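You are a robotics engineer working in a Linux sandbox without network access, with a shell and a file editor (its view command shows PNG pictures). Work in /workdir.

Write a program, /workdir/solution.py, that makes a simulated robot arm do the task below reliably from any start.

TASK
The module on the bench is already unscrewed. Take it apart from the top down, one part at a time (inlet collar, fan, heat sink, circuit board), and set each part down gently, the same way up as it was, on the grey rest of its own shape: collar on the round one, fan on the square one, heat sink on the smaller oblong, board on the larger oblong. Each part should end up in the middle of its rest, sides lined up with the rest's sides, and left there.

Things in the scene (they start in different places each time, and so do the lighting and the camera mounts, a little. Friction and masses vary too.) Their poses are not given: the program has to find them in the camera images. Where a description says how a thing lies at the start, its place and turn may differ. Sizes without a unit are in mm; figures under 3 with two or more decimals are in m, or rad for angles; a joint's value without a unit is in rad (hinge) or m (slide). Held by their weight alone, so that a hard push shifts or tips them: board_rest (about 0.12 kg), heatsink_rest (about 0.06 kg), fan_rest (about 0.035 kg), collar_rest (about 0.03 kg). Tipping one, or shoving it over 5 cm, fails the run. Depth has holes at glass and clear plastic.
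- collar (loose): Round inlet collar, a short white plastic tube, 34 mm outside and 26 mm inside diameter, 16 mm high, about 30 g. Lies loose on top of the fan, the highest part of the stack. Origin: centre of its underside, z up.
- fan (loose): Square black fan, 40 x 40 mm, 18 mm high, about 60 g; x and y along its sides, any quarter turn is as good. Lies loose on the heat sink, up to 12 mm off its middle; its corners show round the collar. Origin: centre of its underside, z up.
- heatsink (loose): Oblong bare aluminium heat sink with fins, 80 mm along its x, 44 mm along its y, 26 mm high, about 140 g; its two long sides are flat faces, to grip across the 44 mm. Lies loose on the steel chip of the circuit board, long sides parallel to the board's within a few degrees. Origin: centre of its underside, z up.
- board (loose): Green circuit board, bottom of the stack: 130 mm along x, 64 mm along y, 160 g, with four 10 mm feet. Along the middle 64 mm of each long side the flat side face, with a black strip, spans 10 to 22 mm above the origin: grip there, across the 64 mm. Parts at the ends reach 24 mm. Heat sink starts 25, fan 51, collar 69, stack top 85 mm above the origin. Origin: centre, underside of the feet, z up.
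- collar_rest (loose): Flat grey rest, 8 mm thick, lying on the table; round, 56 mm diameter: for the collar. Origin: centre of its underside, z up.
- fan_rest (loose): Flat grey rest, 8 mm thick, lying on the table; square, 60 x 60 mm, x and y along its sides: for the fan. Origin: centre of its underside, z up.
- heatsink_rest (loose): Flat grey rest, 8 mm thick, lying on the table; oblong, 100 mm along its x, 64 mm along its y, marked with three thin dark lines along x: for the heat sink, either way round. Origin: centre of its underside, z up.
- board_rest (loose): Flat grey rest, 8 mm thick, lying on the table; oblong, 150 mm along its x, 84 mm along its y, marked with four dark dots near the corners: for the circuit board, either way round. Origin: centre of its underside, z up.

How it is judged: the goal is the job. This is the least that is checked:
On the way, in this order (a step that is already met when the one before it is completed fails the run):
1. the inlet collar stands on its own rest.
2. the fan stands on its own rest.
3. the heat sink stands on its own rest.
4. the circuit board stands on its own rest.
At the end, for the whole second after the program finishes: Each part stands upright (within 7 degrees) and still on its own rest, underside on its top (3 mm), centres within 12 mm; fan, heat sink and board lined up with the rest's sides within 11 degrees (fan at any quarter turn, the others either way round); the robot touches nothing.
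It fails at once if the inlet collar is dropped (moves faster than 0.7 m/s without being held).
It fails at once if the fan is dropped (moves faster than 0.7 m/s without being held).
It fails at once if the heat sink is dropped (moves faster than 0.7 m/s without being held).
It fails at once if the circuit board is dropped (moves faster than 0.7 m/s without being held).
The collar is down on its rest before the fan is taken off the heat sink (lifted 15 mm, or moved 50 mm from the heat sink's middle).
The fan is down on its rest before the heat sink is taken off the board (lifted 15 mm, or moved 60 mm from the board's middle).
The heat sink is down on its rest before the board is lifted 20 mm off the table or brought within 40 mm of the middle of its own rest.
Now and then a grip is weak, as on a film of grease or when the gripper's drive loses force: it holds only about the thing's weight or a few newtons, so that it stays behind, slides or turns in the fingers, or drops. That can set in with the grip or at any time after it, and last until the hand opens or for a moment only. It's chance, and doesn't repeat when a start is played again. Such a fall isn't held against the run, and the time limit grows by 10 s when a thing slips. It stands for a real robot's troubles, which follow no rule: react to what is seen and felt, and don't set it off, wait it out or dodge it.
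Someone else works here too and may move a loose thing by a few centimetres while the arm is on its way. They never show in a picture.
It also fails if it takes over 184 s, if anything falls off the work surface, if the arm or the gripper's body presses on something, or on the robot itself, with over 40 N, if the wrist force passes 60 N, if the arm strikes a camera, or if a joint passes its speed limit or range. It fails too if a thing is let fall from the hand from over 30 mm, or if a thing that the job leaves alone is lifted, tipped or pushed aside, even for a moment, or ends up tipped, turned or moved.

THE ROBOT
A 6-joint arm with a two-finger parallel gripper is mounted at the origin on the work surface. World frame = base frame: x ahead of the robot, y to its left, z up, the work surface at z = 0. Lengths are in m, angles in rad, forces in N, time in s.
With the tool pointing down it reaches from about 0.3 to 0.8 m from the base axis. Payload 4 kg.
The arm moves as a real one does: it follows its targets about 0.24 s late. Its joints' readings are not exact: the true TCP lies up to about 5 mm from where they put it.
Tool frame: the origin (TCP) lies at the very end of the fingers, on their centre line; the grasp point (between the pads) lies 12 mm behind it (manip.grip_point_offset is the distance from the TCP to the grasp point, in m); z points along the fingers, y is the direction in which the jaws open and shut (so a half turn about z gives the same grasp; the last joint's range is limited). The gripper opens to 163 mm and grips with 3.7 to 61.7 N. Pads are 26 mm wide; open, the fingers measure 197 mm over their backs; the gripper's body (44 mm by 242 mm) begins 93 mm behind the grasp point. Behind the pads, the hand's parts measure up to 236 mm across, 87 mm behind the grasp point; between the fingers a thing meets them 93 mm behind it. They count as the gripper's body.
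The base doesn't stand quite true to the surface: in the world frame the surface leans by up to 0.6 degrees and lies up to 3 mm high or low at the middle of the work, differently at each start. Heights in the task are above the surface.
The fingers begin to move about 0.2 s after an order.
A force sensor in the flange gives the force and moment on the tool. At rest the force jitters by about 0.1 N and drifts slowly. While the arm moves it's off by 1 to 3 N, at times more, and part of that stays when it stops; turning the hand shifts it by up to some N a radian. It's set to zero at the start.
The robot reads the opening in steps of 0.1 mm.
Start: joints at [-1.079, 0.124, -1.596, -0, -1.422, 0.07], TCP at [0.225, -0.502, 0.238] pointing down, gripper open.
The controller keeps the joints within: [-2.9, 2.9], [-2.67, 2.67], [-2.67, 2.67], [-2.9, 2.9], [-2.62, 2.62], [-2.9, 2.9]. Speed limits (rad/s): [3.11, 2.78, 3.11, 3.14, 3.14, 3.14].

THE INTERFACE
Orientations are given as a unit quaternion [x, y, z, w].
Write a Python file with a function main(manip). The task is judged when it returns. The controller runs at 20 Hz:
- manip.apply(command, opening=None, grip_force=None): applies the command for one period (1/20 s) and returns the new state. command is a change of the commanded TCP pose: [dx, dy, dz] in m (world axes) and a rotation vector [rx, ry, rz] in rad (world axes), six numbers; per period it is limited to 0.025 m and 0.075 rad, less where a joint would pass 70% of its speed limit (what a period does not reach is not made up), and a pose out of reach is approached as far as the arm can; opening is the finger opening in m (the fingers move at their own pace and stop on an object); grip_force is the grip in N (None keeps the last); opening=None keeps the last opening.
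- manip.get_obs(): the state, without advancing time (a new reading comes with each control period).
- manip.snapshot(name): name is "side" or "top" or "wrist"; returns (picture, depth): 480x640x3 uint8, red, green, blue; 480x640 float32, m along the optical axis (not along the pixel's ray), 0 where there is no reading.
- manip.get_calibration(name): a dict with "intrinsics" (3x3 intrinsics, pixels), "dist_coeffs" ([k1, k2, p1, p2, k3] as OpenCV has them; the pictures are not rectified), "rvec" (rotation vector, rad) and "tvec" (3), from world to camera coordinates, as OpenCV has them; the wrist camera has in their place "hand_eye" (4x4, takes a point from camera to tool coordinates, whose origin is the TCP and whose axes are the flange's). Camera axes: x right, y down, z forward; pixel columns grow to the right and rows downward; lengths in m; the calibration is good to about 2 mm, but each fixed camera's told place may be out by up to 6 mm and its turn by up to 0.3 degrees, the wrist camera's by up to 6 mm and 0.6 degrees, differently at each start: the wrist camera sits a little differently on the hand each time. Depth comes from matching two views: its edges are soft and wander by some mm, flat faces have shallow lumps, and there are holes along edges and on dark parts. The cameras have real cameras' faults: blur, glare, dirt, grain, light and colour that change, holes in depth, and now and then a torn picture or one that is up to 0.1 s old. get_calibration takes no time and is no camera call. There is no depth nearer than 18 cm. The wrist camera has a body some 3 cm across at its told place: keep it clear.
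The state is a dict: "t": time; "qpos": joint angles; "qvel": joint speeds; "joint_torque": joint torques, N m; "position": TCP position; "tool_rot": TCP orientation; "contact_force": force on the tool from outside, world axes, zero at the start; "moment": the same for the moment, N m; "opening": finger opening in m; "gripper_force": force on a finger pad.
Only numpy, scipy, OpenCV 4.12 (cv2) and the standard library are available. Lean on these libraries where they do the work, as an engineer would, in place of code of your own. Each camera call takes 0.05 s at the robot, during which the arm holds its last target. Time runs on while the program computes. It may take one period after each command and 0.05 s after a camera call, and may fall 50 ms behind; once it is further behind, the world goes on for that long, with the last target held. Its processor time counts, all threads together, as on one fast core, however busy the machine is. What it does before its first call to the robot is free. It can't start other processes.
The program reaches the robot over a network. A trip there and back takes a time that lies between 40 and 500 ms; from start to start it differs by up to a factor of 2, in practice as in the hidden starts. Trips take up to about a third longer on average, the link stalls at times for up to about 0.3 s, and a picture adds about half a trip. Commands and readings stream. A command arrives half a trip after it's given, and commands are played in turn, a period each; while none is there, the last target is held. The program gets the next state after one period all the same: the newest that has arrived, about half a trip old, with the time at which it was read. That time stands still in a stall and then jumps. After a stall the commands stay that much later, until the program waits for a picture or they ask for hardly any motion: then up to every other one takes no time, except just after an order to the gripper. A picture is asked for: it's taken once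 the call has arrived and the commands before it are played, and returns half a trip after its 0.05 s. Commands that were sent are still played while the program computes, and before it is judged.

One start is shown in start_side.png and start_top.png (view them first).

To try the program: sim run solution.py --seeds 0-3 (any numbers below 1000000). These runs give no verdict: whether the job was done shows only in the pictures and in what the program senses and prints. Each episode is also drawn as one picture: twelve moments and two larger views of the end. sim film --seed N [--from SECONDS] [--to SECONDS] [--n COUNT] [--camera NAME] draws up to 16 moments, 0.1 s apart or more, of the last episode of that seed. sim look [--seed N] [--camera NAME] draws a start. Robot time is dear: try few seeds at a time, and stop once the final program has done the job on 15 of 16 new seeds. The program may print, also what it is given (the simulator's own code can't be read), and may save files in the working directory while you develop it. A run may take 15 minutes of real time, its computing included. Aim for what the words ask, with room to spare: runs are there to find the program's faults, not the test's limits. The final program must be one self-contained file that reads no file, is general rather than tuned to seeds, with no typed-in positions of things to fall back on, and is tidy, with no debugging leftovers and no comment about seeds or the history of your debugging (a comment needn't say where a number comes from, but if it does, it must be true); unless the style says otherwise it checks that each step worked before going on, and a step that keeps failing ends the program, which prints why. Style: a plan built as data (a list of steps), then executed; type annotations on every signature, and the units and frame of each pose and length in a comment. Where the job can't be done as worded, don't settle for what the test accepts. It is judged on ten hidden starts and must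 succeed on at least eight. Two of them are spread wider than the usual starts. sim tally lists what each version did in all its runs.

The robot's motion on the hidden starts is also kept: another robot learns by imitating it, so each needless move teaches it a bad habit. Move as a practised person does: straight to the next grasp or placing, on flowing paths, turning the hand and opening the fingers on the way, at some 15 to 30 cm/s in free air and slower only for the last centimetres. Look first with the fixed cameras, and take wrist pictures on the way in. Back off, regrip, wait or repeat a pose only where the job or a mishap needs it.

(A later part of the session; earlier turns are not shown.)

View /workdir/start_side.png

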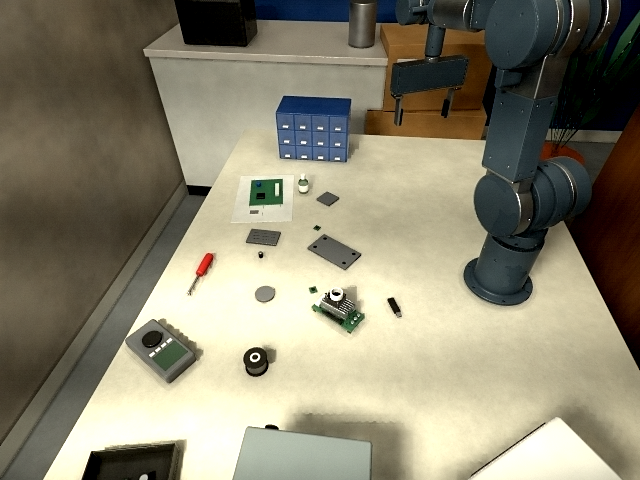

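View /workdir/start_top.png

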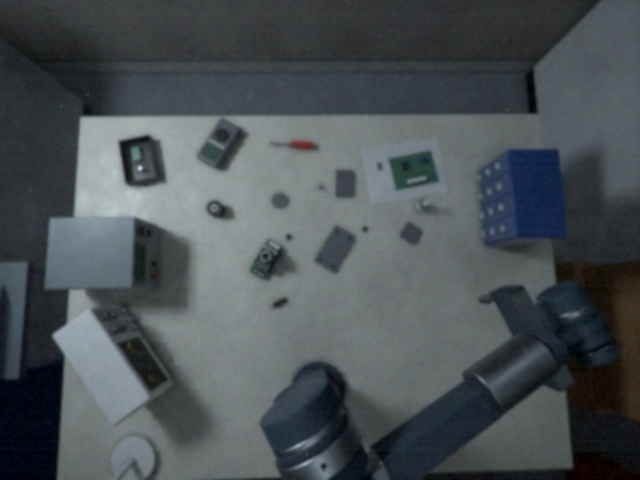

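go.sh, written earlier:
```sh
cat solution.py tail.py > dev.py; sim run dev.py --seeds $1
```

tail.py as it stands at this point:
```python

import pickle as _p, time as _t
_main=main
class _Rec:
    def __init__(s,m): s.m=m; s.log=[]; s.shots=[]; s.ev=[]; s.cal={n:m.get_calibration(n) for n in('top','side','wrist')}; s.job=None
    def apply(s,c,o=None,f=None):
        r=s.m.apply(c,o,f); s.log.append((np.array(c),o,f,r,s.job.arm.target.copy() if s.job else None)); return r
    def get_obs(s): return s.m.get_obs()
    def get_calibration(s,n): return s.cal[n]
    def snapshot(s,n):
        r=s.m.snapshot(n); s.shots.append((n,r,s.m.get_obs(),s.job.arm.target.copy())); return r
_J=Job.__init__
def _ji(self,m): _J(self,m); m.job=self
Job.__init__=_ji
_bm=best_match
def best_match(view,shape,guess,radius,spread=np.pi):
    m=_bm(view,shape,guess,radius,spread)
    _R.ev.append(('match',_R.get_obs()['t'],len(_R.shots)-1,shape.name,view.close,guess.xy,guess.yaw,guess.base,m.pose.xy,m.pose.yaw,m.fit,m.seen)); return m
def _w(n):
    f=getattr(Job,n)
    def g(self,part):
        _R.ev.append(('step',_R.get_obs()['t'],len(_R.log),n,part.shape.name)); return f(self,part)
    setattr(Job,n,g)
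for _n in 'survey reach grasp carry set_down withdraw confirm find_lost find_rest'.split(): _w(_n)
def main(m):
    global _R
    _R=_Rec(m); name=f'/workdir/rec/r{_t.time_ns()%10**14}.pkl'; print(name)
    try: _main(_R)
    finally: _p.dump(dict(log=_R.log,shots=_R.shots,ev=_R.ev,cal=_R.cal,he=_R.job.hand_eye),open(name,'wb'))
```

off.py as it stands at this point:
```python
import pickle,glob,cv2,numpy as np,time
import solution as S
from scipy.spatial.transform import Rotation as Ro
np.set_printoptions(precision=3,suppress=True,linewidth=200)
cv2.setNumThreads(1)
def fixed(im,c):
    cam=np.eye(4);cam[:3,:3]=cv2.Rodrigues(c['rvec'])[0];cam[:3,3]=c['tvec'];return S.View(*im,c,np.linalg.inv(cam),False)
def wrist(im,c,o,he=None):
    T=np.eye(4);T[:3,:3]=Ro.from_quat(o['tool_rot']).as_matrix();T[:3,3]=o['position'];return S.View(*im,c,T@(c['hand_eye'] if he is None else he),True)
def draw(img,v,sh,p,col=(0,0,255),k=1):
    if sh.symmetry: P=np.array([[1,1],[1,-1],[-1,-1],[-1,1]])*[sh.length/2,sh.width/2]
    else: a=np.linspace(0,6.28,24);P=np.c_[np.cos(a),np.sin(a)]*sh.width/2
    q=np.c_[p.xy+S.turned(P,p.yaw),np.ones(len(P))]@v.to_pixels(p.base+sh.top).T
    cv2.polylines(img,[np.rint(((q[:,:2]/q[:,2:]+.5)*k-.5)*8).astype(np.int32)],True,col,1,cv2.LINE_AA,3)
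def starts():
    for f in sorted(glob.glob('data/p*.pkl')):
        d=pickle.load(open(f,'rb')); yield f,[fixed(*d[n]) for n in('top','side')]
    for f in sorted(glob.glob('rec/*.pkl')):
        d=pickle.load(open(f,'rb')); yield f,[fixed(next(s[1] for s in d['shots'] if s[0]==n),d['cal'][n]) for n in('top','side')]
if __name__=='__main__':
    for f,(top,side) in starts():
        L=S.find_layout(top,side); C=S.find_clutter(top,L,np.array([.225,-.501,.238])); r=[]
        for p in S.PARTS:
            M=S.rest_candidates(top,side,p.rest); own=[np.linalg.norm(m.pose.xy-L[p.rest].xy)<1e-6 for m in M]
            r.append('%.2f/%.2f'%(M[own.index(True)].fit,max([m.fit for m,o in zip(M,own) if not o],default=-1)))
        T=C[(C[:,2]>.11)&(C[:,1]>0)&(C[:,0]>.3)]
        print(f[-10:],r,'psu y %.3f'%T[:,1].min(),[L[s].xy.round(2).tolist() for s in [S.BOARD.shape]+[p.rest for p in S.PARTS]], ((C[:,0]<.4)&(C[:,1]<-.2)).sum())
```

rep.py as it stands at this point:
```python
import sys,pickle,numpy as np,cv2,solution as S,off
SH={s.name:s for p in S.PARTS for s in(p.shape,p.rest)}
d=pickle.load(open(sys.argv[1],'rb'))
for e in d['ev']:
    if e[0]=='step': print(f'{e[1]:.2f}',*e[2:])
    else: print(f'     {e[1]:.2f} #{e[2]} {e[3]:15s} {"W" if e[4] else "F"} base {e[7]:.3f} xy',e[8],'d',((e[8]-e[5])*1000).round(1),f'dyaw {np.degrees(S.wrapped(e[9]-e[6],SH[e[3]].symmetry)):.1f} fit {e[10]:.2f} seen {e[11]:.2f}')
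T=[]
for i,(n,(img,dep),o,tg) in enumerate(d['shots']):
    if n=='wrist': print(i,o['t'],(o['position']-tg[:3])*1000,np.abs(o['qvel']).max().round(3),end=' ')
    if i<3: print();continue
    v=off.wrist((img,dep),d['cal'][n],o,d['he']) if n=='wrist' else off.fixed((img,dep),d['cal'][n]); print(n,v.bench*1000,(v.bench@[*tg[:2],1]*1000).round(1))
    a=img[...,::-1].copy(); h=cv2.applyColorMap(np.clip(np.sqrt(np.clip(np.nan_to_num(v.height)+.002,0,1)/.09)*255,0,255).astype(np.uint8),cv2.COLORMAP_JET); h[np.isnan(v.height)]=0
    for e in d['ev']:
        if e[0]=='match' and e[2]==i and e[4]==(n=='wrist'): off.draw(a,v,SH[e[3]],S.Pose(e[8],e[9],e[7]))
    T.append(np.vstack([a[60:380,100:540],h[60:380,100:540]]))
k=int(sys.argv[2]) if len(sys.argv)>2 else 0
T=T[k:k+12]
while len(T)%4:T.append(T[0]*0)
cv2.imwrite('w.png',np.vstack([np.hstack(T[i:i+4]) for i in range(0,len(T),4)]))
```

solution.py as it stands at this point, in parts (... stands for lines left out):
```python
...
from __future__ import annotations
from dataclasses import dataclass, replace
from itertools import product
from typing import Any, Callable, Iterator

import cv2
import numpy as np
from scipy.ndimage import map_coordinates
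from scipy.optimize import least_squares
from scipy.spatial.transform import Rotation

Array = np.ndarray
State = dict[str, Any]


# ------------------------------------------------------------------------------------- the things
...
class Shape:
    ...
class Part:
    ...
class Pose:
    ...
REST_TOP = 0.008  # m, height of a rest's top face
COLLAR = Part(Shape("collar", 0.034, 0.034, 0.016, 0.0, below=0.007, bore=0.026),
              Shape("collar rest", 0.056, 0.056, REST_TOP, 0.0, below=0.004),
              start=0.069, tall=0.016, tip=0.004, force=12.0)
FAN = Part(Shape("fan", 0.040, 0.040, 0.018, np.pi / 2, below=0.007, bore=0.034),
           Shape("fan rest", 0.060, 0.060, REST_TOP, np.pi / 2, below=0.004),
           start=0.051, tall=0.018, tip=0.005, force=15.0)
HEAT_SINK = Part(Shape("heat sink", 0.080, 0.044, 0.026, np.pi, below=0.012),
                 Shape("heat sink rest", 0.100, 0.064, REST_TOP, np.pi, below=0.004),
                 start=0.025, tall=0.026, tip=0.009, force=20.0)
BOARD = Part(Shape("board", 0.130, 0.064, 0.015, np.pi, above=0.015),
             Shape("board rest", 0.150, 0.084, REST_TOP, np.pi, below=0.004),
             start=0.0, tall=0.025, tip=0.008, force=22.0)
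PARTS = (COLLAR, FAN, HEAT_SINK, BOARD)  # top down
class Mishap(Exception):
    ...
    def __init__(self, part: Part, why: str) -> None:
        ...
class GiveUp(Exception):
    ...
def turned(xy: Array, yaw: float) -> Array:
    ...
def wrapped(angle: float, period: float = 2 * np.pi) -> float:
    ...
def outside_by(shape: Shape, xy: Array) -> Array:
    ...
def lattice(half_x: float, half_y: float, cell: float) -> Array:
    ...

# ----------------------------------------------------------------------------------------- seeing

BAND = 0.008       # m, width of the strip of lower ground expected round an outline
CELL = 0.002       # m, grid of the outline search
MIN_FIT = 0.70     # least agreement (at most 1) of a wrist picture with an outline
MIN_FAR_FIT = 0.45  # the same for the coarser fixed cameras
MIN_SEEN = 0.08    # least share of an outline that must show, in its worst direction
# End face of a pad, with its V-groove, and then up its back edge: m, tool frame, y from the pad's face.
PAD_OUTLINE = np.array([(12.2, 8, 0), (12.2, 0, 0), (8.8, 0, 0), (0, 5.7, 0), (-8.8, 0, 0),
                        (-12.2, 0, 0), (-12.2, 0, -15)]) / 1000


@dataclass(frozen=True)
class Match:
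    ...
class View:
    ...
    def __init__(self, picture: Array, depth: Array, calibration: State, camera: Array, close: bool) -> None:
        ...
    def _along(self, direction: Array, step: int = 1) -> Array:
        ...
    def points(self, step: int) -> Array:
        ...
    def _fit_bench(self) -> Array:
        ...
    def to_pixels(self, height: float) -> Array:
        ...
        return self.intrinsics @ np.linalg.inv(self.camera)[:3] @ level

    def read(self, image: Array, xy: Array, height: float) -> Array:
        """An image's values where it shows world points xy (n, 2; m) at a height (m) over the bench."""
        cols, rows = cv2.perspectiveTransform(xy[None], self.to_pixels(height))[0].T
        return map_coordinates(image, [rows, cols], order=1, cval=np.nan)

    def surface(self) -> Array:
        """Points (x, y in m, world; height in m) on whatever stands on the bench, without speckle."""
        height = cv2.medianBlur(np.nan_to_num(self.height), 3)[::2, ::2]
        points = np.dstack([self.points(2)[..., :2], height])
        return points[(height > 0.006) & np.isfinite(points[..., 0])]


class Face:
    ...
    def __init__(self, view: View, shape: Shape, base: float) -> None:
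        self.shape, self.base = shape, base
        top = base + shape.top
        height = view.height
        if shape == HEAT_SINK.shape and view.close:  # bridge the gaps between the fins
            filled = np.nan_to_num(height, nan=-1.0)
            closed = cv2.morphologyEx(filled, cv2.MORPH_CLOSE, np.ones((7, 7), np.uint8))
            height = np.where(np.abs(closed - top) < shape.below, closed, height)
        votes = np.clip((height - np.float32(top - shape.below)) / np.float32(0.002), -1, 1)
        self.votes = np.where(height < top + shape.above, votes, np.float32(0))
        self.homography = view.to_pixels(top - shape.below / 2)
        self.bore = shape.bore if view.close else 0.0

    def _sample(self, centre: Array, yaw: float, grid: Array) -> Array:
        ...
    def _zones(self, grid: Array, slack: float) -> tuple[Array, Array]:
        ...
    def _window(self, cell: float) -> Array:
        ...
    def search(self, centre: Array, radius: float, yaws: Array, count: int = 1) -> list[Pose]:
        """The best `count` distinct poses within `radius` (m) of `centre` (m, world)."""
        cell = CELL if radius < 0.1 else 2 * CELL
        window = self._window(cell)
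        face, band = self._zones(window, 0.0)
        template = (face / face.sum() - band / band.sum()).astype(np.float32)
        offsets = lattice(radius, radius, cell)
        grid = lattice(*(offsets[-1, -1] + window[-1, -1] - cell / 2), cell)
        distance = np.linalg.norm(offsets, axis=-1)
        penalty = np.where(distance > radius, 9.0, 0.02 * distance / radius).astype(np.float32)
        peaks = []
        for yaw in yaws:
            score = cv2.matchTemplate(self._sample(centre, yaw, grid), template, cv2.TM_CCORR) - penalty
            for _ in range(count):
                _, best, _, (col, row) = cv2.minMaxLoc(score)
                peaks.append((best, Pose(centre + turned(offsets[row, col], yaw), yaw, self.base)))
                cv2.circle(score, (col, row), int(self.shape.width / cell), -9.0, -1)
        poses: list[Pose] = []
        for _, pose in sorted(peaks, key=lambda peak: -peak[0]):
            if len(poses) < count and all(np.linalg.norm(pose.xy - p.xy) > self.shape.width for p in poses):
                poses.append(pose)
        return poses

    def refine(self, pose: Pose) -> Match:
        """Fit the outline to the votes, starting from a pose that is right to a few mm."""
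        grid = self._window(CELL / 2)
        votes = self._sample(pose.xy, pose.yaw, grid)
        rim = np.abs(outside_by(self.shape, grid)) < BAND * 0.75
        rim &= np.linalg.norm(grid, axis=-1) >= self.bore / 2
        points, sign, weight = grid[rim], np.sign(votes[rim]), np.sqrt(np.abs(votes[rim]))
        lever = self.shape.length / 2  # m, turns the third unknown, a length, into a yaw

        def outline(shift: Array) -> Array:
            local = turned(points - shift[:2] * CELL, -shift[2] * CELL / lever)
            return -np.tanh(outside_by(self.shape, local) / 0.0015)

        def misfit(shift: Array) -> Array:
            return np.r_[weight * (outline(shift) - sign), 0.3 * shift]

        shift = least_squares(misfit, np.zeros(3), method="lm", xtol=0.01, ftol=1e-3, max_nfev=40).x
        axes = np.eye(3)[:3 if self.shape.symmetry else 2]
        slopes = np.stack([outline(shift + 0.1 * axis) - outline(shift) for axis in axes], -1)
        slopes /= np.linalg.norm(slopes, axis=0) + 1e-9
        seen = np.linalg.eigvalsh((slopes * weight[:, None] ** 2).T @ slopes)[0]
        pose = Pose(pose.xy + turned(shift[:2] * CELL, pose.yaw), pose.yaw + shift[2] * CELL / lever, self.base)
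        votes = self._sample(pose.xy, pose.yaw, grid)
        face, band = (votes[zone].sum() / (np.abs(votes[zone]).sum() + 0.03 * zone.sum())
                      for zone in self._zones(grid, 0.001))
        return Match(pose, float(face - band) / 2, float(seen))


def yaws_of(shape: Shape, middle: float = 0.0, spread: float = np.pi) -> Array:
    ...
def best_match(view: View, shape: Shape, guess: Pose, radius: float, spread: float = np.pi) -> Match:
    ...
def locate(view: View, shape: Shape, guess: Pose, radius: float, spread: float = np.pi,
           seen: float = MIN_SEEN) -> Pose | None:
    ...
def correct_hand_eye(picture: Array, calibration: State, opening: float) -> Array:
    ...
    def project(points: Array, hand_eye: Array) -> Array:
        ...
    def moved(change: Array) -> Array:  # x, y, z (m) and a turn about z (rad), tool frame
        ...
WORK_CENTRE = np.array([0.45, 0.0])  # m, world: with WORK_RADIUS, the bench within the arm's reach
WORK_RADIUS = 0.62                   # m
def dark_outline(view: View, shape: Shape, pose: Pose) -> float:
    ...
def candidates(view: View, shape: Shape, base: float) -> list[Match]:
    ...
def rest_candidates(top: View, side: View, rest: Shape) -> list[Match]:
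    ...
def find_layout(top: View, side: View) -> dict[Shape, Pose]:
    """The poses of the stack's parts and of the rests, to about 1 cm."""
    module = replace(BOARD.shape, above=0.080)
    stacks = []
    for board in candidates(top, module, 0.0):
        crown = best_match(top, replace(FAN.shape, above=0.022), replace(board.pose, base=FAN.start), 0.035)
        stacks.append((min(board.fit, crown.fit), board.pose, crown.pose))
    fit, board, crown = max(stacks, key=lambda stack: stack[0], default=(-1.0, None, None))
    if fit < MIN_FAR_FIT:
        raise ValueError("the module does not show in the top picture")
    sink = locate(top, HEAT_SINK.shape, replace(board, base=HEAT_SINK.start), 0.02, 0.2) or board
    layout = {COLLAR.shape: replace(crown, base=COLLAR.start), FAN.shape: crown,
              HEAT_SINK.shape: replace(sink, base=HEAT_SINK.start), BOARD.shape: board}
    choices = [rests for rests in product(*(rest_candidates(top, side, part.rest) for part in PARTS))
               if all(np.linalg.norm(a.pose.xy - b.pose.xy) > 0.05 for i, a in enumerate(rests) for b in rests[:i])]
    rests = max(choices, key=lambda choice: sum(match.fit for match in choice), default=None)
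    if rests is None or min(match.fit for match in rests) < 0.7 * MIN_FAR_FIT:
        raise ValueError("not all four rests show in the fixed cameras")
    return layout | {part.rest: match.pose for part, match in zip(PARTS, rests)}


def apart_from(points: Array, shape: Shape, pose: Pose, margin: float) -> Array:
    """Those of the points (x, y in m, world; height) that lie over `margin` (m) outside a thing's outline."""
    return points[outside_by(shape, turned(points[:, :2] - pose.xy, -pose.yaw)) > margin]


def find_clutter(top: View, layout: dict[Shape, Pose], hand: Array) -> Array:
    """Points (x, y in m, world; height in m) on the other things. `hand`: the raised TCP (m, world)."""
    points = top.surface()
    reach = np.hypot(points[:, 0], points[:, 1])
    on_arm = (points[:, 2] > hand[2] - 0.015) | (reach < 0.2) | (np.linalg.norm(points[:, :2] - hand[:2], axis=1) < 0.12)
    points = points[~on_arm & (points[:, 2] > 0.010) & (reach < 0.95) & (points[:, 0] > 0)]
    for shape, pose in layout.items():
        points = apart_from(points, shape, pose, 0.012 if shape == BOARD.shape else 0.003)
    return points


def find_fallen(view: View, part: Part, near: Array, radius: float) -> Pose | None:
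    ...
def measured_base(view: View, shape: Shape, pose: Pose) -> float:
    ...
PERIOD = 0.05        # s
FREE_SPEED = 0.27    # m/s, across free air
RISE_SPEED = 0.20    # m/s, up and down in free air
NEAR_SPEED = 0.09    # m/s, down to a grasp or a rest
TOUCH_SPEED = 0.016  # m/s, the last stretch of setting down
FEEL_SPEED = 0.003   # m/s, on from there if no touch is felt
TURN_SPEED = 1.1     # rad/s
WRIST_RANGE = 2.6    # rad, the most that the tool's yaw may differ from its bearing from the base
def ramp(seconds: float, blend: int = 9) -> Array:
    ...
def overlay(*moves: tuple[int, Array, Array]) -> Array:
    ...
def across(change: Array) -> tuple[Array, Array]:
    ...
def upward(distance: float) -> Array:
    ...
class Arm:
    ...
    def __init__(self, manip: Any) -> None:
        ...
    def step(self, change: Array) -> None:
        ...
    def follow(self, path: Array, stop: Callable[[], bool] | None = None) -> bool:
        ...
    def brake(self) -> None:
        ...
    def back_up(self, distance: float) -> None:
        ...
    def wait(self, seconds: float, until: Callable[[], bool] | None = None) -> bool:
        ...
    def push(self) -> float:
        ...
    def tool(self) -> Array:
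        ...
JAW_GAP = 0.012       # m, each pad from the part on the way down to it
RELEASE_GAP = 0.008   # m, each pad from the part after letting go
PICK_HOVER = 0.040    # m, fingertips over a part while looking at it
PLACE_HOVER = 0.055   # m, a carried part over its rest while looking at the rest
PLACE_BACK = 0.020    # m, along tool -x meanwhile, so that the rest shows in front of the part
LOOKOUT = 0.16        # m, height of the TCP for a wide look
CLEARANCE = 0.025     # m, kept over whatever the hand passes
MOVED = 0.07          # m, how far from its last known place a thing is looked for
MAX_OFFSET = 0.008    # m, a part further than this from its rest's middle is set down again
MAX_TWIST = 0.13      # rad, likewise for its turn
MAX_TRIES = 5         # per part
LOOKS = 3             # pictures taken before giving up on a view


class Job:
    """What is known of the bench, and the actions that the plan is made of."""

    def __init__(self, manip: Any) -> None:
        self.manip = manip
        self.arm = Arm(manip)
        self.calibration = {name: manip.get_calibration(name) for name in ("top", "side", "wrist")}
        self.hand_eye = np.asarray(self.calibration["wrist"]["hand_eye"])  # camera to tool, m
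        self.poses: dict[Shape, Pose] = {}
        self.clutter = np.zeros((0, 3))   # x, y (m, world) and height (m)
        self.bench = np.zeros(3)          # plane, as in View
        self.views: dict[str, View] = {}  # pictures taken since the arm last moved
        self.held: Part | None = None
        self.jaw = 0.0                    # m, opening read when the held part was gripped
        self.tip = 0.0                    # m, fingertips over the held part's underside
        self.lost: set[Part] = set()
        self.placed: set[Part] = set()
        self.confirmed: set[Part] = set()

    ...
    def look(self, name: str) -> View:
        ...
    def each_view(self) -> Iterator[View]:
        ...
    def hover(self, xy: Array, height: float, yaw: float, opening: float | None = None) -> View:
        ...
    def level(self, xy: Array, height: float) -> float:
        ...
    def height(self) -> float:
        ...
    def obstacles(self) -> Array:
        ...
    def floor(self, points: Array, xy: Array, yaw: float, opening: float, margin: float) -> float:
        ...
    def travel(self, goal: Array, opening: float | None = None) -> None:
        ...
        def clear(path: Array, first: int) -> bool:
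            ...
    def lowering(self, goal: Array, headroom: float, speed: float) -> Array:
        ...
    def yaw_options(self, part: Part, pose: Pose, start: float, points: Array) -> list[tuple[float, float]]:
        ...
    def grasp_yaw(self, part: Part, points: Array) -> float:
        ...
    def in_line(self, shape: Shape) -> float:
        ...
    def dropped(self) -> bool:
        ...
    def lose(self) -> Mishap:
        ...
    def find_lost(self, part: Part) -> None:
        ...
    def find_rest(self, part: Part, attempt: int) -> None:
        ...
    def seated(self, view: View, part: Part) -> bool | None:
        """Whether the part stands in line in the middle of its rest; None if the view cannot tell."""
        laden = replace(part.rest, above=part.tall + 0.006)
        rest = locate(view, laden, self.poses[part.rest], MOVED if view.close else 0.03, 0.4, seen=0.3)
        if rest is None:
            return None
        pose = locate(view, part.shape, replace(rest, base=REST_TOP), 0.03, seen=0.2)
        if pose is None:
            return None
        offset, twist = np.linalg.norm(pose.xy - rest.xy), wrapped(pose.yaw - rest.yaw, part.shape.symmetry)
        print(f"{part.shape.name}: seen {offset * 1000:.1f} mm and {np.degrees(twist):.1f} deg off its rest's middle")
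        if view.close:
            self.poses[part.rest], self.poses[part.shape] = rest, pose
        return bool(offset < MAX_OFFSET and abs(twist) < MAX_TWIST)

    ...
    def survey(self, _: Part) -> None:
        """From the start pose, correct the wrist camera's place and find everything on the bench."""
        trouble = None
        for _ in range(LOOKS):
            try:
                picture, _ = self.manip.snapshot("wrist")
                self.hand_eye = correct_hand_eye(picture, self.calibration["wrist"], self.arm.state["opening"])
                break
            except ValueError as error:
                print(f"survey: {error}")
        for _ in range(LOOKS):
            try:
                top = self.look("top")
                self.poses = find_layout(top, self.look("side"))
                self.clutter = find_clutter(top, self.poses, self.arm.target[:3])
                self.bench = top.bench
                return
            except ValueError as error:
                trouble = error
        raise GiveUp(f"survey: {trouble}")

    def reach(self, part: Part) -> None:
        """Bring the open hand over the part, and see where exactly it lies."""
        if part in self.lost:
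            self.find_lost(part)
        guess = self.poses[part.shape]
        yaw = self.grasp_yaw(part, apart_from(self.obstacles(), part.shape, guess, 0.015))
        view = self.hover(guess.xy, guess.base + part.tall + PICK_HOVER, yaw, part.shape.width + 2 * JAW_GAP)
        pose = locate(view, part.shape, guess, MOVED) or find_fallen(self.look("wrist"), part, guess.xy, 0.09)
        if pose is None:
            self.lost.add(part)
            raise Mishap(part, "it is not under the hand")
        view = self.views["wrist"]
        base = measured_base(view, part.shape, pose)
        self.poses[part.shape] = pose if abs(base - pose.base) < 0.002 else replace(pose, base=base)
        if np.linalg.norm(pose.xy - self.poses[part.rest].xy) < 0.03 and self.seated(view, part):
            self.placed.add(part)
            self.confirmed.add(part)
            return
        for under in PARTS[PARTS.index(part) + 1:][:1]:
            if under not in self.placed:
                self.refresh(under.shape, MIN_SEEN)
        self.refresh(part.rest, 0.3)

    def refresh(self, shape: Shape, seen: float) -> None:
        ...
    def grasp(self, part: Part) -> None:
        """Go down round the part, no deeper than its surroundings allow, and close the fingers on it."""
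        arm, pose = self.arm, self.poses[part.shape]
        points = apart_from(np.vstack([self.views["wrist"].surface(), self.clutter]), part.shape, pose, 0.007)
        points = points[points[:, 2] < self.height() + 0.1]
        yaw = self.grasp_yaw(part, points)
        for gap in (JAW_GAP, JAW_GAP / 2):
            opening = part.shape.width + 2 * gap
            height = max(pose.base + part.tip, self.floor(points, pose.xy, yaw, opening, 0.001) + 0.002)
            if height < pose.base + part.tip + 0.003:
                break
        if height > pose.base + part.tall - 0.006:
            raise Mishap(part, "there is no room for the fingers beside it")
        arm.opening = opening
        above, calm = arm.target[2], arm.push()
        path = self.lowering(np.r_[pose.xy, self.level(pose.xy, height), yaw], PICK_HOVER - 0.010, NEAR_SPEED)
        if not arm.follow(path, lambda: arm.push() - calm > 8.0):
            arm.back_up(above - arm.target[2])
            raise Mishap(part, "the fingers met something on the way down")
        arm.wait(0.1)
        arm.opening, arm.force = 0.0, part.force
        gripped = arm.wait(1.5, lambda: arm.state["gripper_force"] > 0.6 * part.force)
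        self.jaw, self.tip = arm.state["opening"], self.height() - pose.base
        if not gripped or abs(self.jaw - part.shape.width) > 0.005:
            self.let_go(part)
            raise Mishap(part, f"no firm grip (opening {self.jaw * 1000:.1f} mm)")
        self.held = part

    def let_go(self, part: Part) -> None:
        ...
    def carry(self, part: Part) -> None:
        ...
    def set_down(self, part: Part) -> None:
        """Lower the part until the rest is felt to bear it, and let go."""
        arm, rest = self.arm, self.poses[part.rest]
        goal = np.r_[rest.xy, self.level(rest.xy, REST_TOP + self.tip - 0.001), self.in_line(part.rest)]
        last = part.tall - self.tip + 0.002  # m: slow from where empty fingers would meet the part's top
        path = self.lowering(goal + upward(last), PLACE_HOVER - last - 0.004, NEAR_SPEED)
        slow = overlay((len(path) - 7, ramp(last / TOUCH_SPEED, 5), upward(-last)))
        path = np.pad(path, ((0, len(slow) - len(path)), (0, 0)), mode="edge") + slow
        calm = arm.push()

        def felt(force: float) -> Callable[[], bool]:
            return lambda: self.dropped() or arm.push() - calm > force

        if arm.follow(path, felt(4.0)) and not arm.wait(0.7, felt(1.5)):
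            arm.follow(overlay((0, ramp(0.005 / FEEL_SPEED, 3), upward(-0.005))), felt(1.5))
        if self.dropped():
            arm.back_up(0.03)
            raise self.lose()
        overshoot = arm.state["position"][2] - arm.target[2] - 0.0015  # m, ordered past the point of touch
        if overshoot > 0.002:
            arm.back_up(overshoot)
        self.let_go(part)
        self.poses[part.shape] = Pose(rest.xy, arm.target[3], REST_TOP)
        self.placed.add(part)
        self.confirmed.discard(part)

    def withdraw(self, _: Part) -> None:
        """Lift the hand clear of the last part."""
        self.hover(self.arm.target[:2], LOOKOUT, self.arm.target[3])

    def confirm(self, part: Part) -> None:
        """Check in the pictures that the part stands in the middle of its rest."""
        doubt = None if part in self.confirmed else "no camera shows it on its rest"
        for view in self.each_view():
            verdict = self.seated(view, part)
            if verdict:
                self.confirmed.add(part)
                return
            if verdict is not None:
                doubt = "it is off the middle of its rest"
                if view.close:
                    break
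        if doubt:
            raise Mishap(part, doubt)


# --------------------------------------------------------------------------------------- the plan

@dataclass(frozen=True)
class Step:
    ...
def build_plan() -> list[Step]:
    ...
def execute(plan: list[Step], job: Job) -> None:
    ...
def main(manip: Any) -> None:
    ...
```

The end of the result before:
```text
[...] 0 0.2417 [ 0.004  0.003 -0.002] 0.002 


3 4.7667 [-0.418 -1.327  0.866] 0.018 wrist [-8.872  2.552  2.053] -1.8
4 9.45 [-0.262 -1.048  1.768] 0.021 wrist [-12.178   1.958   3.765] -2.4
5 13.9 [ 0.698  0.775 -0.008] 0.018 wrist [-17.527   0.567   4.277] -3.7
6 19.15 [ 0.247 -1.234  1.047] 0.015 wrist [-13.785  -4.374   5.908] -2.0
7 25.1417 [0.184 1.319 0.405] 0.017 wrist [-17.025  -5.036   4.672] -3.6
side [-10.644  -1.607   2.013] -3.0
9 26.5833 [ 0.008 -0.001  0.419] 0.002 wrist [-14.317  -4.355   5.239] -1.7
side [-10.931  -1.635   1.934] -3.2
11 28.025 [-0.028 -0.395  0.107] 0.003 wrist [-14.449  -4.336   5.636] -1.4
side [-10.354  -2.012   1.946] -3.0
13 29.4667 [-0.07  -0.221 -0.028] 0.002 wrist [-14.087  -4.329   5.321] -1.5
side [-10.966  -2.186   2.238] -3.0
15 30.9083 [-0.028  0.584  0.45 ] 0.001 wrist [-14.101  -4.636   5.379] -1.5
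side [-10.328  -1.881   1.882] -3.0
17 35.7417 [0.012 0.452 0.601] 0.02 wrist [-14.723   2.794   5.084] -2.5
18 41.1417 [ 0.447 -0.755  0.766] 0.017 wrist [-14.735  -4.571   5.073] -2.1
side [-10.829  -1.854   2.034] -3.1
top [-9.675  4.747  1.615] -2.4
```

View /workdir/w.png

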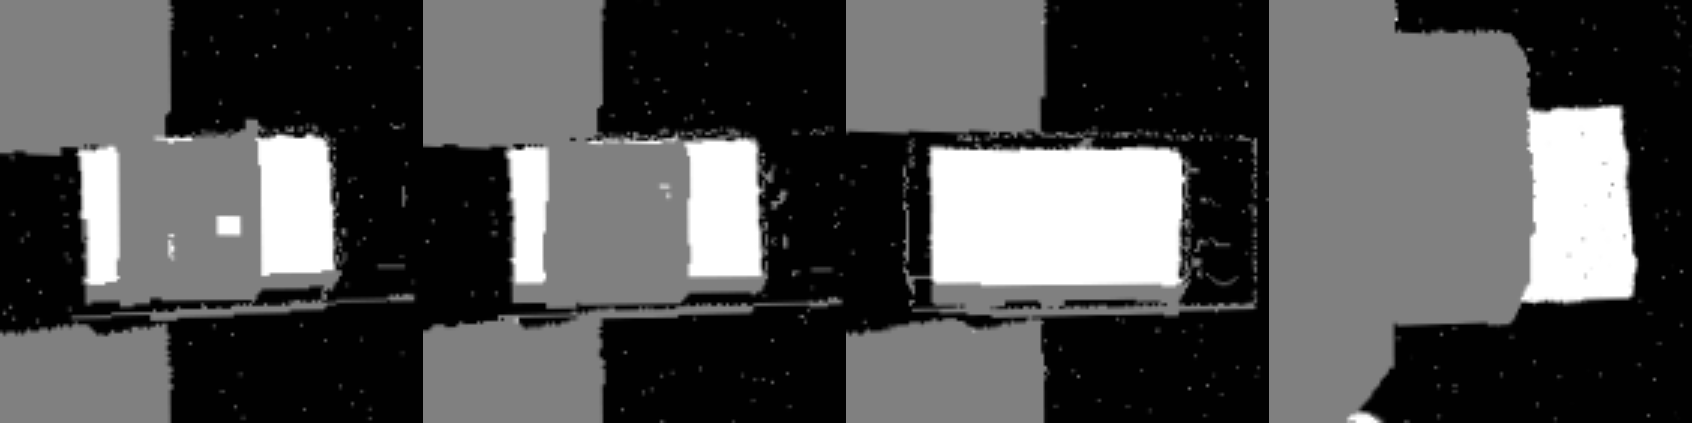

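```bash
cd /workdir; python3 off.py; cat > edl.py <<'E'
s=open('solution.py').read()
def R(a,b):
    global s
    assert s.count(a)==1,(s.count(a),a)
    s=s.replace(a,b)
def between(a,b,new):
    global s
    i=s.index(a); j=s.index(b,i); s=s[:i]+new+s[j:]
def save(): open('solution.py','w').write(s)
E
cat > ed2.py <<'E'
from edl import *
R('''        votes = np.clip((height - np.float32(top - shape.below))''','''        below = shape.below if view.close else min(0.65 * shape.top, shape.top - 0.004)  # far depth smears
        votes = np.clip((height - np.float32(top - below))''')
R("view.to_pixels(top - shape.below / 2)","view.to_pixels(top - below / 2)")
R('''        template = (face / face.sum() - band / band.sum()).astype(np.float32)
''','''        face, band = face / face.sum(), band / band.sum()
        template = np.dstack([face - 2.5 * band, band - 2.5 * face]).astype(np.float32)  # votes for, against
''')
R('''            score = cv2.matchTemplate(self._sample(centre, yaw, grid), template, cv2.TM_CCORR) - penalty
''','''            votes = self._sample(centre, yaw, grid)
            score = cv2.matchTemplate(np.maximum(np.dstack([votes, -votes]), 0), template, cv2.TM_CCORR) - penalty
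''')
R("MIN_SEEN = 0.08 ","MIN_SEEN = 0.02 ")
R('''        height = cv2.medianBlur(np.nan_to_num(self.height), 3)[::2, ::2]
''','''        fingers = cv2.dilate((self.depth < 0.21).astype(np.uint8), np.ones((9, 9), np.uint8)) > 0
        height = cv2.medianBlur(np.where(fingers, 0, np.nan_to_num(self.height)), 5 if self.close else 3)[::2, ::2]
''')
R('without speckle."""','without speckle or fingers."""')
R("        points = points[points[:, 2] < self.height() + 0.1]\n","")
R('''               if all(np.linalg.norm(a.pose.xy - b.pose.xy) > 0.05 for i, a in enumerate(rests) for b in rests[:i])]''','''               if pdist([board.xy, *(match.pose.xy for match in rests)]).min() > 0.05]''')
R("from scipy.spatial.transform","from scipy.spatial.distance import pdist\nfrom scipy.spatial.transform")
R('''        print(f"{part.shape.name}: seen {offset * 1000:.1f} mm and {np.degrees(twist):.1f} deg off its rest's middle")
        if view.close:
            self.poses[part.rest], self.poses[part.shape] = rest, pose
''','''        if not view.close:
            return bool(offset < MAX_FAR_OFFSET)
        print(f"{part.shape.name}: {offset * 1000:.1f} mm and {np.degrees(twist):.1f} deg off its rest's middle")
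        self.poses[part.rest], self.poses[part.shape] = rest, pose
''')
R("MAX_TRIES = 5 ","MAX_FAR_OFFSET = 0.012  # m, a part that a fixed camera shows further off gets a close look\nMAX_TRIES = 5 ")
R('''        self.placed: set[Part] = set()
        self.confirmed: set[Part] = set()
''','''        self.placed: set[Part] = set()
''')
R("            self.confirmed.add(part)\n            return\n        for under","            return\n        for under")
between("        if arm.follow(path, felt(4.0))","    def withdraw",'''        touched = not arm.follow(path, felt(4.0)) or arm.wait(0.7, felt(1.5))
        touched = touched or not arm.follow(overlay((0, ramp(0.005 / FEEL_SPEED, 3), upward(-0.005))), felt(1.5))
        if self.dropped():
            arm.back_up(0.03)
            raise self.lose()
        as_expected = touched and abs(self.height() - REST_TOP - self.tip) < 0.003
        overshoot = arm.state["position"][2] - arm.target[2] - 0.0015  # m, ordered past the point of touch
        if overshoot > 0.002:
            arm.back_up(overshoot)
        self.let_go(part)
        self.poses[part.shape] = Pose(rest.xy, arm.target[3], REST_TOP)
        if not as_expected:
            raise Mishap(part, "it did not touch down where expected")
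        self.placed.add(part)

''')
between("    def confirm(","# -------",'''    def confirm(self, part: Part) -> None:
        """Check a part on its rest in the pictures; if the arm hides it from all, the felt touch-down stands."""
        doubt = False
        for view in self.each_view():
            verdict = self.seated(view, part)
            if verdict:
                return
            doubt = doubt or verdict is not None
            if doubt and view.close:
                break
        if doubt:
            raise Mishap(part, "it is off the middle of its rest")


''')
save()
t=open('tail.py').read()
t=t.replace("def g(self,part):","def g(self,part,*a):").replace("f(self,part)","f(self,part,*a)")
t=t.replace("    finally: _p.dump(dict(log=_R.log,shots=_R.shots,","    finally: _p.dump(dict(log=_R.log,shots=[(n,(cv2.imencode('.jpg',r[0],[cv2.IMWRITE_JPEG_QUALITY,96])[1],cv2.imencode('.png',np.rint(r[1]*10000).clip(0,65535).astype(np.uint16))[1]),o,g) for n,r,o,g in _R.shots],")
open('tail.py','w').write(t)
o=open('off.py').read()
o=o.replace("def starts","""def load(f):
    d=pickle.load(open(f,'rb'))
    d['shots']=[(n,r if r[0].ndim==3 else (cv2.imdecode(r[0],1),cv2.imdecode(r[1],-1).astype(np.float32)/10000),o,g) for n,r,o,g in d['shots']]; return d
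def starts""").replace("d=pickle.load(open(f,'rb')); yield f,[fixed(next","d=load(f); yield f,[fixed(next")
open('off.py','w').write(o)
r=open('rep.py').read().replace("pickle.load(open(sys.argv[1],'rb'))","off.load(sys.argv[1])");open('rep.py','w').write(r)
E
python3 ed2.py; python3 off.py; cat > reg.py <<'E'
import glob,numpy as np,solution as S,off
SH={s.name:s for p in S.PARTS for s in(p.shape,p.rest)}
for f in sorted(glob.glob('rec/*')):
    d=off.load(f)
    for e in d['ev']:
        if e[0]=='match' and e[4] and e[11]>.01 and d['shots'][e[2]][0]=='wrist':
            n,im,o,tg=d['shots'][e[2]]; v=off.wrist(im,d['cal'][n],o,d['he'])
            m=S.best_match(v,SH[e[3]],S.Pose(e[5],e[6],e[7]),.07)
            if np.linalg.norm(m.pose.xy-e[8])>.002 or m.fit<.8: print(f[-10:],e[2],e[3],e[7],'old %.2f/%.2f new %.2f/%.2f'%(e[10],e[11],m.fit,m.seen),(m.pose.xy-e[8])*1000)
E
python3 reg.py
```

```text
888141.pkl ['0.85/0.17', '0.81/0.73', '0.66/0.37', '0.71/0.35'] psu y 0.538 [[0.57, 0.18], [0.6, -0.03], [0.4, 0.38], [0.45, 0.04], [0.45, -0.11]] 6
957846.pkl ['0.86/0.28', '0.72/0.63', '0.84/0.43', '0.85/0.43'] psu y 0.536 [[0.41, -0.19], [0.42, 0.3], [0.64, 0.16], [0.67, -0.03], [0.42, 0.08]] 8
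813715.pkl ['0.72/0.26', '0.89/0.58', '0.78/0.40', '0.79/0.42'] psu y 0.545 [[0.46, 0.1], [0.56, 0.23], [0.48, 0.33], [0.51, -0.09], [0.54, -0.27]] 10
373131.pkl ['0.88/0.36', '0.78/0.70', '0.84/0.45', '0.86/0.41'] psu y 0.534 [[0.51, 0.23], [0.45, 0.02], [0.7, -0.05], [0.39, -0.34], [0.68, 0.14]] 16
319292.pkl ['0.77/0.23', '0.85/0.51', '0.80/0.37', '0.92/0.40'] psu y 0.535 [[0.65, -0.13], [0.52, -0.25], [0.59, 0.22], [0.51, 0.01], [0.41, 0.35]] 13
980185.pkl ['0.85/0.40', '0.93/0.73', '0.82/0.39', '0.91/0.41'] psu y 0.534 [[0.57, 0.34], [0.67, -0.03], [0.56, 0.1], [0.44, -0.28], [0.66, 0.17]] 9
584523.pkl ['0.68/0.18', '0.80/0.54', '0.78/0.36', '0.72/0.35'] psu y 0.538 [[0.57, 0.18], [0.6, -0.03], [0.4, 0.38], [0.45, 0.04], [0.45, -0.11]] 6
836962.pkl ['0.68/0.18', '0.80/0.54', '0.78/0.36', '0.72/0.35'] psu y 0.538 [[0.57, 0.18], [0.6, -0.03], [0.4, 0.38], [0.45, 0.04], [0.45, -0.11]] 6
899311.pkl ['0.87/0.24', '0.72/0.61', '0.75/0.43', '0.87/0.46'] psu y 0.536 [[0.41, -0.19], [0.42, 0.3], [0.64, 0.16], [0.67, -0.03], [0.42, 0.08]] 8
358139.pkl ['0.81/0.25', '0.83/0.64', '0.88/0.26', '0.51/0.50'] psu y 0.545 [[0.46, 0.1], [0.56, 0.23], [0.48, 0.33], [0.51, -0.09], [0.46, 0.1]] 10
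888141.pkl ['0.85/0.23', '0.81/0.73', '0.68/0.37', '0.71/0.35'] psu y 0.538 [[0.57, 0.18], [0.6, -0.03], [0.4, 0.38], [0.45, 0.04], [0.45, -0.11]] 6
957846.pkl ['0.86/0.24', '0.72/0.63', '0.84/0.39', '0.85/0.56'] psu y 0.536 [[0.41, -0.19], [0.42, 0.3], [0.64, 0.16], [0.67, -0.03], [0.42, 0.08]] 8
813715.pkl ['0.72/0.40', '0.89/0.58', '0.78/0.40', '0.79/0.39'] psu y 0.545 [[0.45, 0.1], [0.56, 0.23], [0.48, 0.33], [0.51, -0.09], [0.54, -0.27]] 10
373131.pkl ['0.88/0.04', '0.78/0.70', '0.84/0.45', '0.86/0.41'] psu y 0.534 [[0.51, 0.23], [0.45, 0.02], [0.7, -0.05], [0.39, -0.34], [0.68, 0.14]] 16
319292.pkl ['0.77/0.26', '0.85/0.64', '0.80/0.39', '0.92/0.40'] psu y 0.535 [[0.65, -0.13], [0.52, -0.25], [0.59, 0.22], [0.51, 0.01], [0.41, 0.35]] 13
980185.pkl ['0.85/0.40', '0.93/0.73', '0.82/0.45', '0.91/0.41'] psu y 0.534 [[0.57, 0.34], [0.67, -0.03], [0.56, 0.1], [0.44, -0.28], [0.66, 0.17]] 9
584523.pkl ['0.68/0.23', '0.80/0.56', '0.79/0.38', '0.72/0.35'] psu y 0.538 [[0.57, 0.18], [0.6, -0.03], [0.4, 0.38], [0.45, 0.04], [0.45, -0.11]] 6
836962.pkl ['0.68/0.23', '0.80/0.56', '0.79/0.38', '0.72/0.35'] psu y 0.538 [[0.57, 0.18], [0.6, -0.03], [0.4, 0.38], [0.45, 0.04], [0.45, -0.11]] 6
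899311.pkl ['0.87/0.21', '0.70/0.61', '0.75/0.40', '0.87/0.61'] psu y 0.536 [[0.41, -0.19], [0.42, 0.3], [0.64, 0.16], [0.67, -0.03], [0.42, 0.08]] 8
358139.pkl ['0.81/0.43', '0.83/0.64', '0.88/0.26', '0.70/0.51'] psu y 0.545 [[0.45, 0.1], [0.56, 0.23], [0.48, 0.33], [0.51, -0.09], [0.54, -0.27]] 10
836962.pkl 8 fan 0.008 old 0.80/0.64 new 0.80/0.65 [-0.03   0.029]
899311.pkl 5 heat sink 0.025 old 0.52/0.51 new 0.86/0.26 [-2.973 19.151]
358139.pkl 18 board rest 0.0 old 0.76/0.98 new 0.15/0.98 [-0.     0.001]
358139.pkl 18 board 0.008 old 0.50/0.49 new 0.50/0.46 [-0.141  0.185]
358139.pkl 18 board rest 0.0 old 0.15/0.98 new 0.15/0.98 [0. 0.]
```

```bash
cd /workdir; cat > ed3.py <<'E'
from edl import *
between("    def surface(","        points = np.dstack",'''    def surface(self, ceiling: float) -> Array:
        """Points (x, y in m, world; height in m) on what stands on the bench, under the robot's `ceiling` (m)."""
        robot = cv2.dilate((self.height > ceiling).astype(np.uint8), np.ones((9, 9), np.uint8)) > 0
        height = cv2.medianBlur(np.where(robot, 0, np.nan_to_num(self.height)), 5 if self.close else 3)[::2, ::2]
''')
between("def find_clutter","    for shape, pose in layout",'''def find_clutter(top: View, layout: dict[Shape, Pose], ceiling: float) -> Array:
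    """Points (x, y in m, world; height in m) on the other things; the raised arm is over `ceiling` (m)."""
    points = top.surface(ceiling)
    reach = np.hypot(points[:, 0], points[:, 1])
    points = points[(points[:, 2] > 0.010) & (reach > 0.2) & (reach < 0.95) & (points[:, 0] > 0)]
''')
R("self.arm.target[:3])","self.arm.target[2] - 0.02)")
R('''        points = apart_from(np.vstack([self.views["wrist"].surface(), self.clutter]), part.shape, pose, 0.007)
''','''        nearby = self.views["wrist"].surface(self.height() - 0.012)
        points = apart_from(np.vstack([nearby, self.clutter]), part.shape, pose, 0.007)
''')
between("    def refine(","        votes = self._sample(pose.xy, pose.yaw, grid)\n        rim",'''    def refine(self, pose: Pose, rounds: int = 3) -> Match:
        """Fit the outline to the votes, starting from a pose that is right to a few mm."""
        grid = self._window(CELL / 2)
''')
R('''        axes = np.eye(3)[:3 if''','''        pose = Pose(pose.xy + turned(shift[:2] * CELL, pose.yaw), pose.yaw + shift[2] * CELL / lever, self.base)
        if rounds > 1 and np.abs(shift).max() > 1.0:
            return self.refine(pose, rounds - 1)
        axes = np.eye(3)[:3 if''')
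R('''[0]
        pose = Pose(pose.xy + turned(shift[:2] * CELL, pose.yaw), pose.yaw + shift[2] * CELL / lever, self.base)
''','''[0]
''')
save()
E
python3 ed3.py; sed -i 's/np.array(\[.225,-.501,.238\])/.218/' off.py; python3 off.py; bash go.sh 0-3
```

```text
888141.pkl ['0.85/0.23', '0.81/0.73', '0.66/0.32', '0.68/0.35'] psu y 0.538 [[0.57, 0.18], [0.6, -0.03], [0.4, 0.38], [0.45, 0.04], [0.45, -0.11]] 0
957846.pkl ['0.86/0.26', '0.72/0.62', '0.81/0.37', '0.85/0.56'] psu y 0.536 [[0.41, -0.19], [0.42, 0.3], [0.64, 0.16], [0.67, -0.03], [0.42, 0.08]] 0
813715.pkl ['0.72/0.40', '0.90/0.58', '0.78/0.30', '0.80/0.37'] psu y 0.545 [[0.45, 0.1], [0.56, 0.23], [0.48, 0.33], [0.51, -0.09], [0.54, -0.27]] 0
373131.pkl ['0.88/0.06', '0.79/0.69', '0.84/0.36', '0.86/0.40'] psu y 0.534 [[0.51, 0.23], [0.45, 0.02], [0.7, -0.05], [0.39, -0.34], [0.68, 0.14]] 0
319292.pkl ['0.77/0.30', '0.85/0.64', '0.80/0.34', '0.92/0.40'] psu y 0.535 [[0.65, -0.13], [0.52, -0.25], [0.59, 0.22], [0.51, 0.01], [0.41, 0.35]] 0
980185.pkl ['0.85/0.44', '0.93/0.73', '0.82/0.53', '0.91/0.42'] psu y 0.534 [[0.57, 0.34], [0.67, -0.03], [0.56, 0.1], [0.44, -0.28], [0.66, 0.17]] 0
584523.pkl ['0.68/0.23', '0.81/0.55', '0.79/0.32', '0.72/0.35'] psu y 0.538 [[0.57, 0.18], [0.6, -0.03], [0.4, 0.38], [0.45, 0.04], [0.45, -0.11]] 0
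836962.pkl ['0.68/0.23', '0.81/0.55', '0.79/0.32', '0.72/0.35'] psu y 0.538 [[0.57, 0.18], [0.6, -0.03], [0.4, 0.38], [0.45, 0.04], [0.45, -0.11]] 0
899311.pkl ['0.87/0.31', '0.70/0.61', '0.76/0.39', '0.86/0.59'] psu y 0.536 [[0.41, -0.19], [0.42, 0.3], [0.64, 0.16], [0.67, -0.03], [0.42, 0.08]] 0
358139.pkl ['0.81/0.36', '0.82/0.64', '0.87/0.26', '0.70/0.51'] psu y 0.545 [[0.45, 0.1], [0.56, 0.23], [0.48, 0.33], [0.51, -0.09], [0.54, -0.27]] 0
seed 0: ran (49.57 s, 1.53 s of it while the program computed)
  peaks (forces smoothed over 0.04 s; joint_speed as a share of its limit): {'wrist_N': 20.63, 'joint_speed': 0.39}
  printed:
    /workdir/rec/r22034096287679.pkl
    collar: 1.4 mm and 0.0 deg off its rest's middle
    board: 2.4 mm and -1.2 deg off its rest's middle
    heat sink: 1.0 mm and 0.6 deg off its rest's middle
    collar: 1.7 mm and 0.0 deg off its rest's middle
    done: all four parts stand on their rests
seed 1: ran (51.07 s, 1.74 s of it while the program computed)
  peaks (forces smoothed over 0.04 s; joint_speed as a share of its limit): {'wrist_N': 13.45, 'joint_speed': 0.49}
  printed:
    /workdir/rec/r22034128385117.pkl
    37.7 s, board: it slipped out of the fingers
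    board: 4.4 mm and 1.0 deg off its rest's middle
    done: all four parts stand on their rests
seed 2: ran (61.46 s, 2.08 s of it while the program computed)
  peaks (forces smoothed over 0.04 s; joint_speed as a share of its limit): {'wrist_N': 16.35, 'joint_speed': 0.29}; upsets: ['collar_rest was moved 19 mm at 4.5 s']
  printed:
    /workdir/rec/r22034128982387.pkl
    collar: 1.8 mm and 0.0 deg off its rest's middle
    41.1 s, board: it slipped out of the fingers
    46.0 s, board: it slipped out of the fingers
    board: 1.2 mm and -0.0 deg off its rest's middle
    fan: 2.3 mm and 0.6 deg off its rest's middle
    collar: 1.1 mm and 0.0 deg off its rest's middle
    done: all four parts stand on their rests
seed 3: ran (66.58 s, 2.64 s of it while the program computed)
  peaks (forces smoothed over 0.04 s; joint_speed as a share of its limit): {'wrist_N': 17.55, 'joint_speed': 0.29}; upsets: ['collar_rest was moved 25 mm at 8.3 s']
  printed:
    /workdir/rec/r22034144343556.pkl
    45.7 s, board rest: it does not show under the hand
    50.5 s, board rest: it does not show under the hand
    54.8 s, board rest: it does not show under the hand
    board: 2.7 mm and 1.1 deg off its rest's middle
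    fan: 4.1 mm and 0.3 deg off its rest's middle
    done: all four parts stand on their rests
seed 0 drawn, picture: /workdir/pics/film_17_0.png
seed 1 drawn, picture: /workdir/pics/film_17_1.png
seed 2 drawn, picture: /workdir/pics/film_17_2.png
seed 3 drawn, picture: /workdir/pics/film_17_3.png
4 run
```

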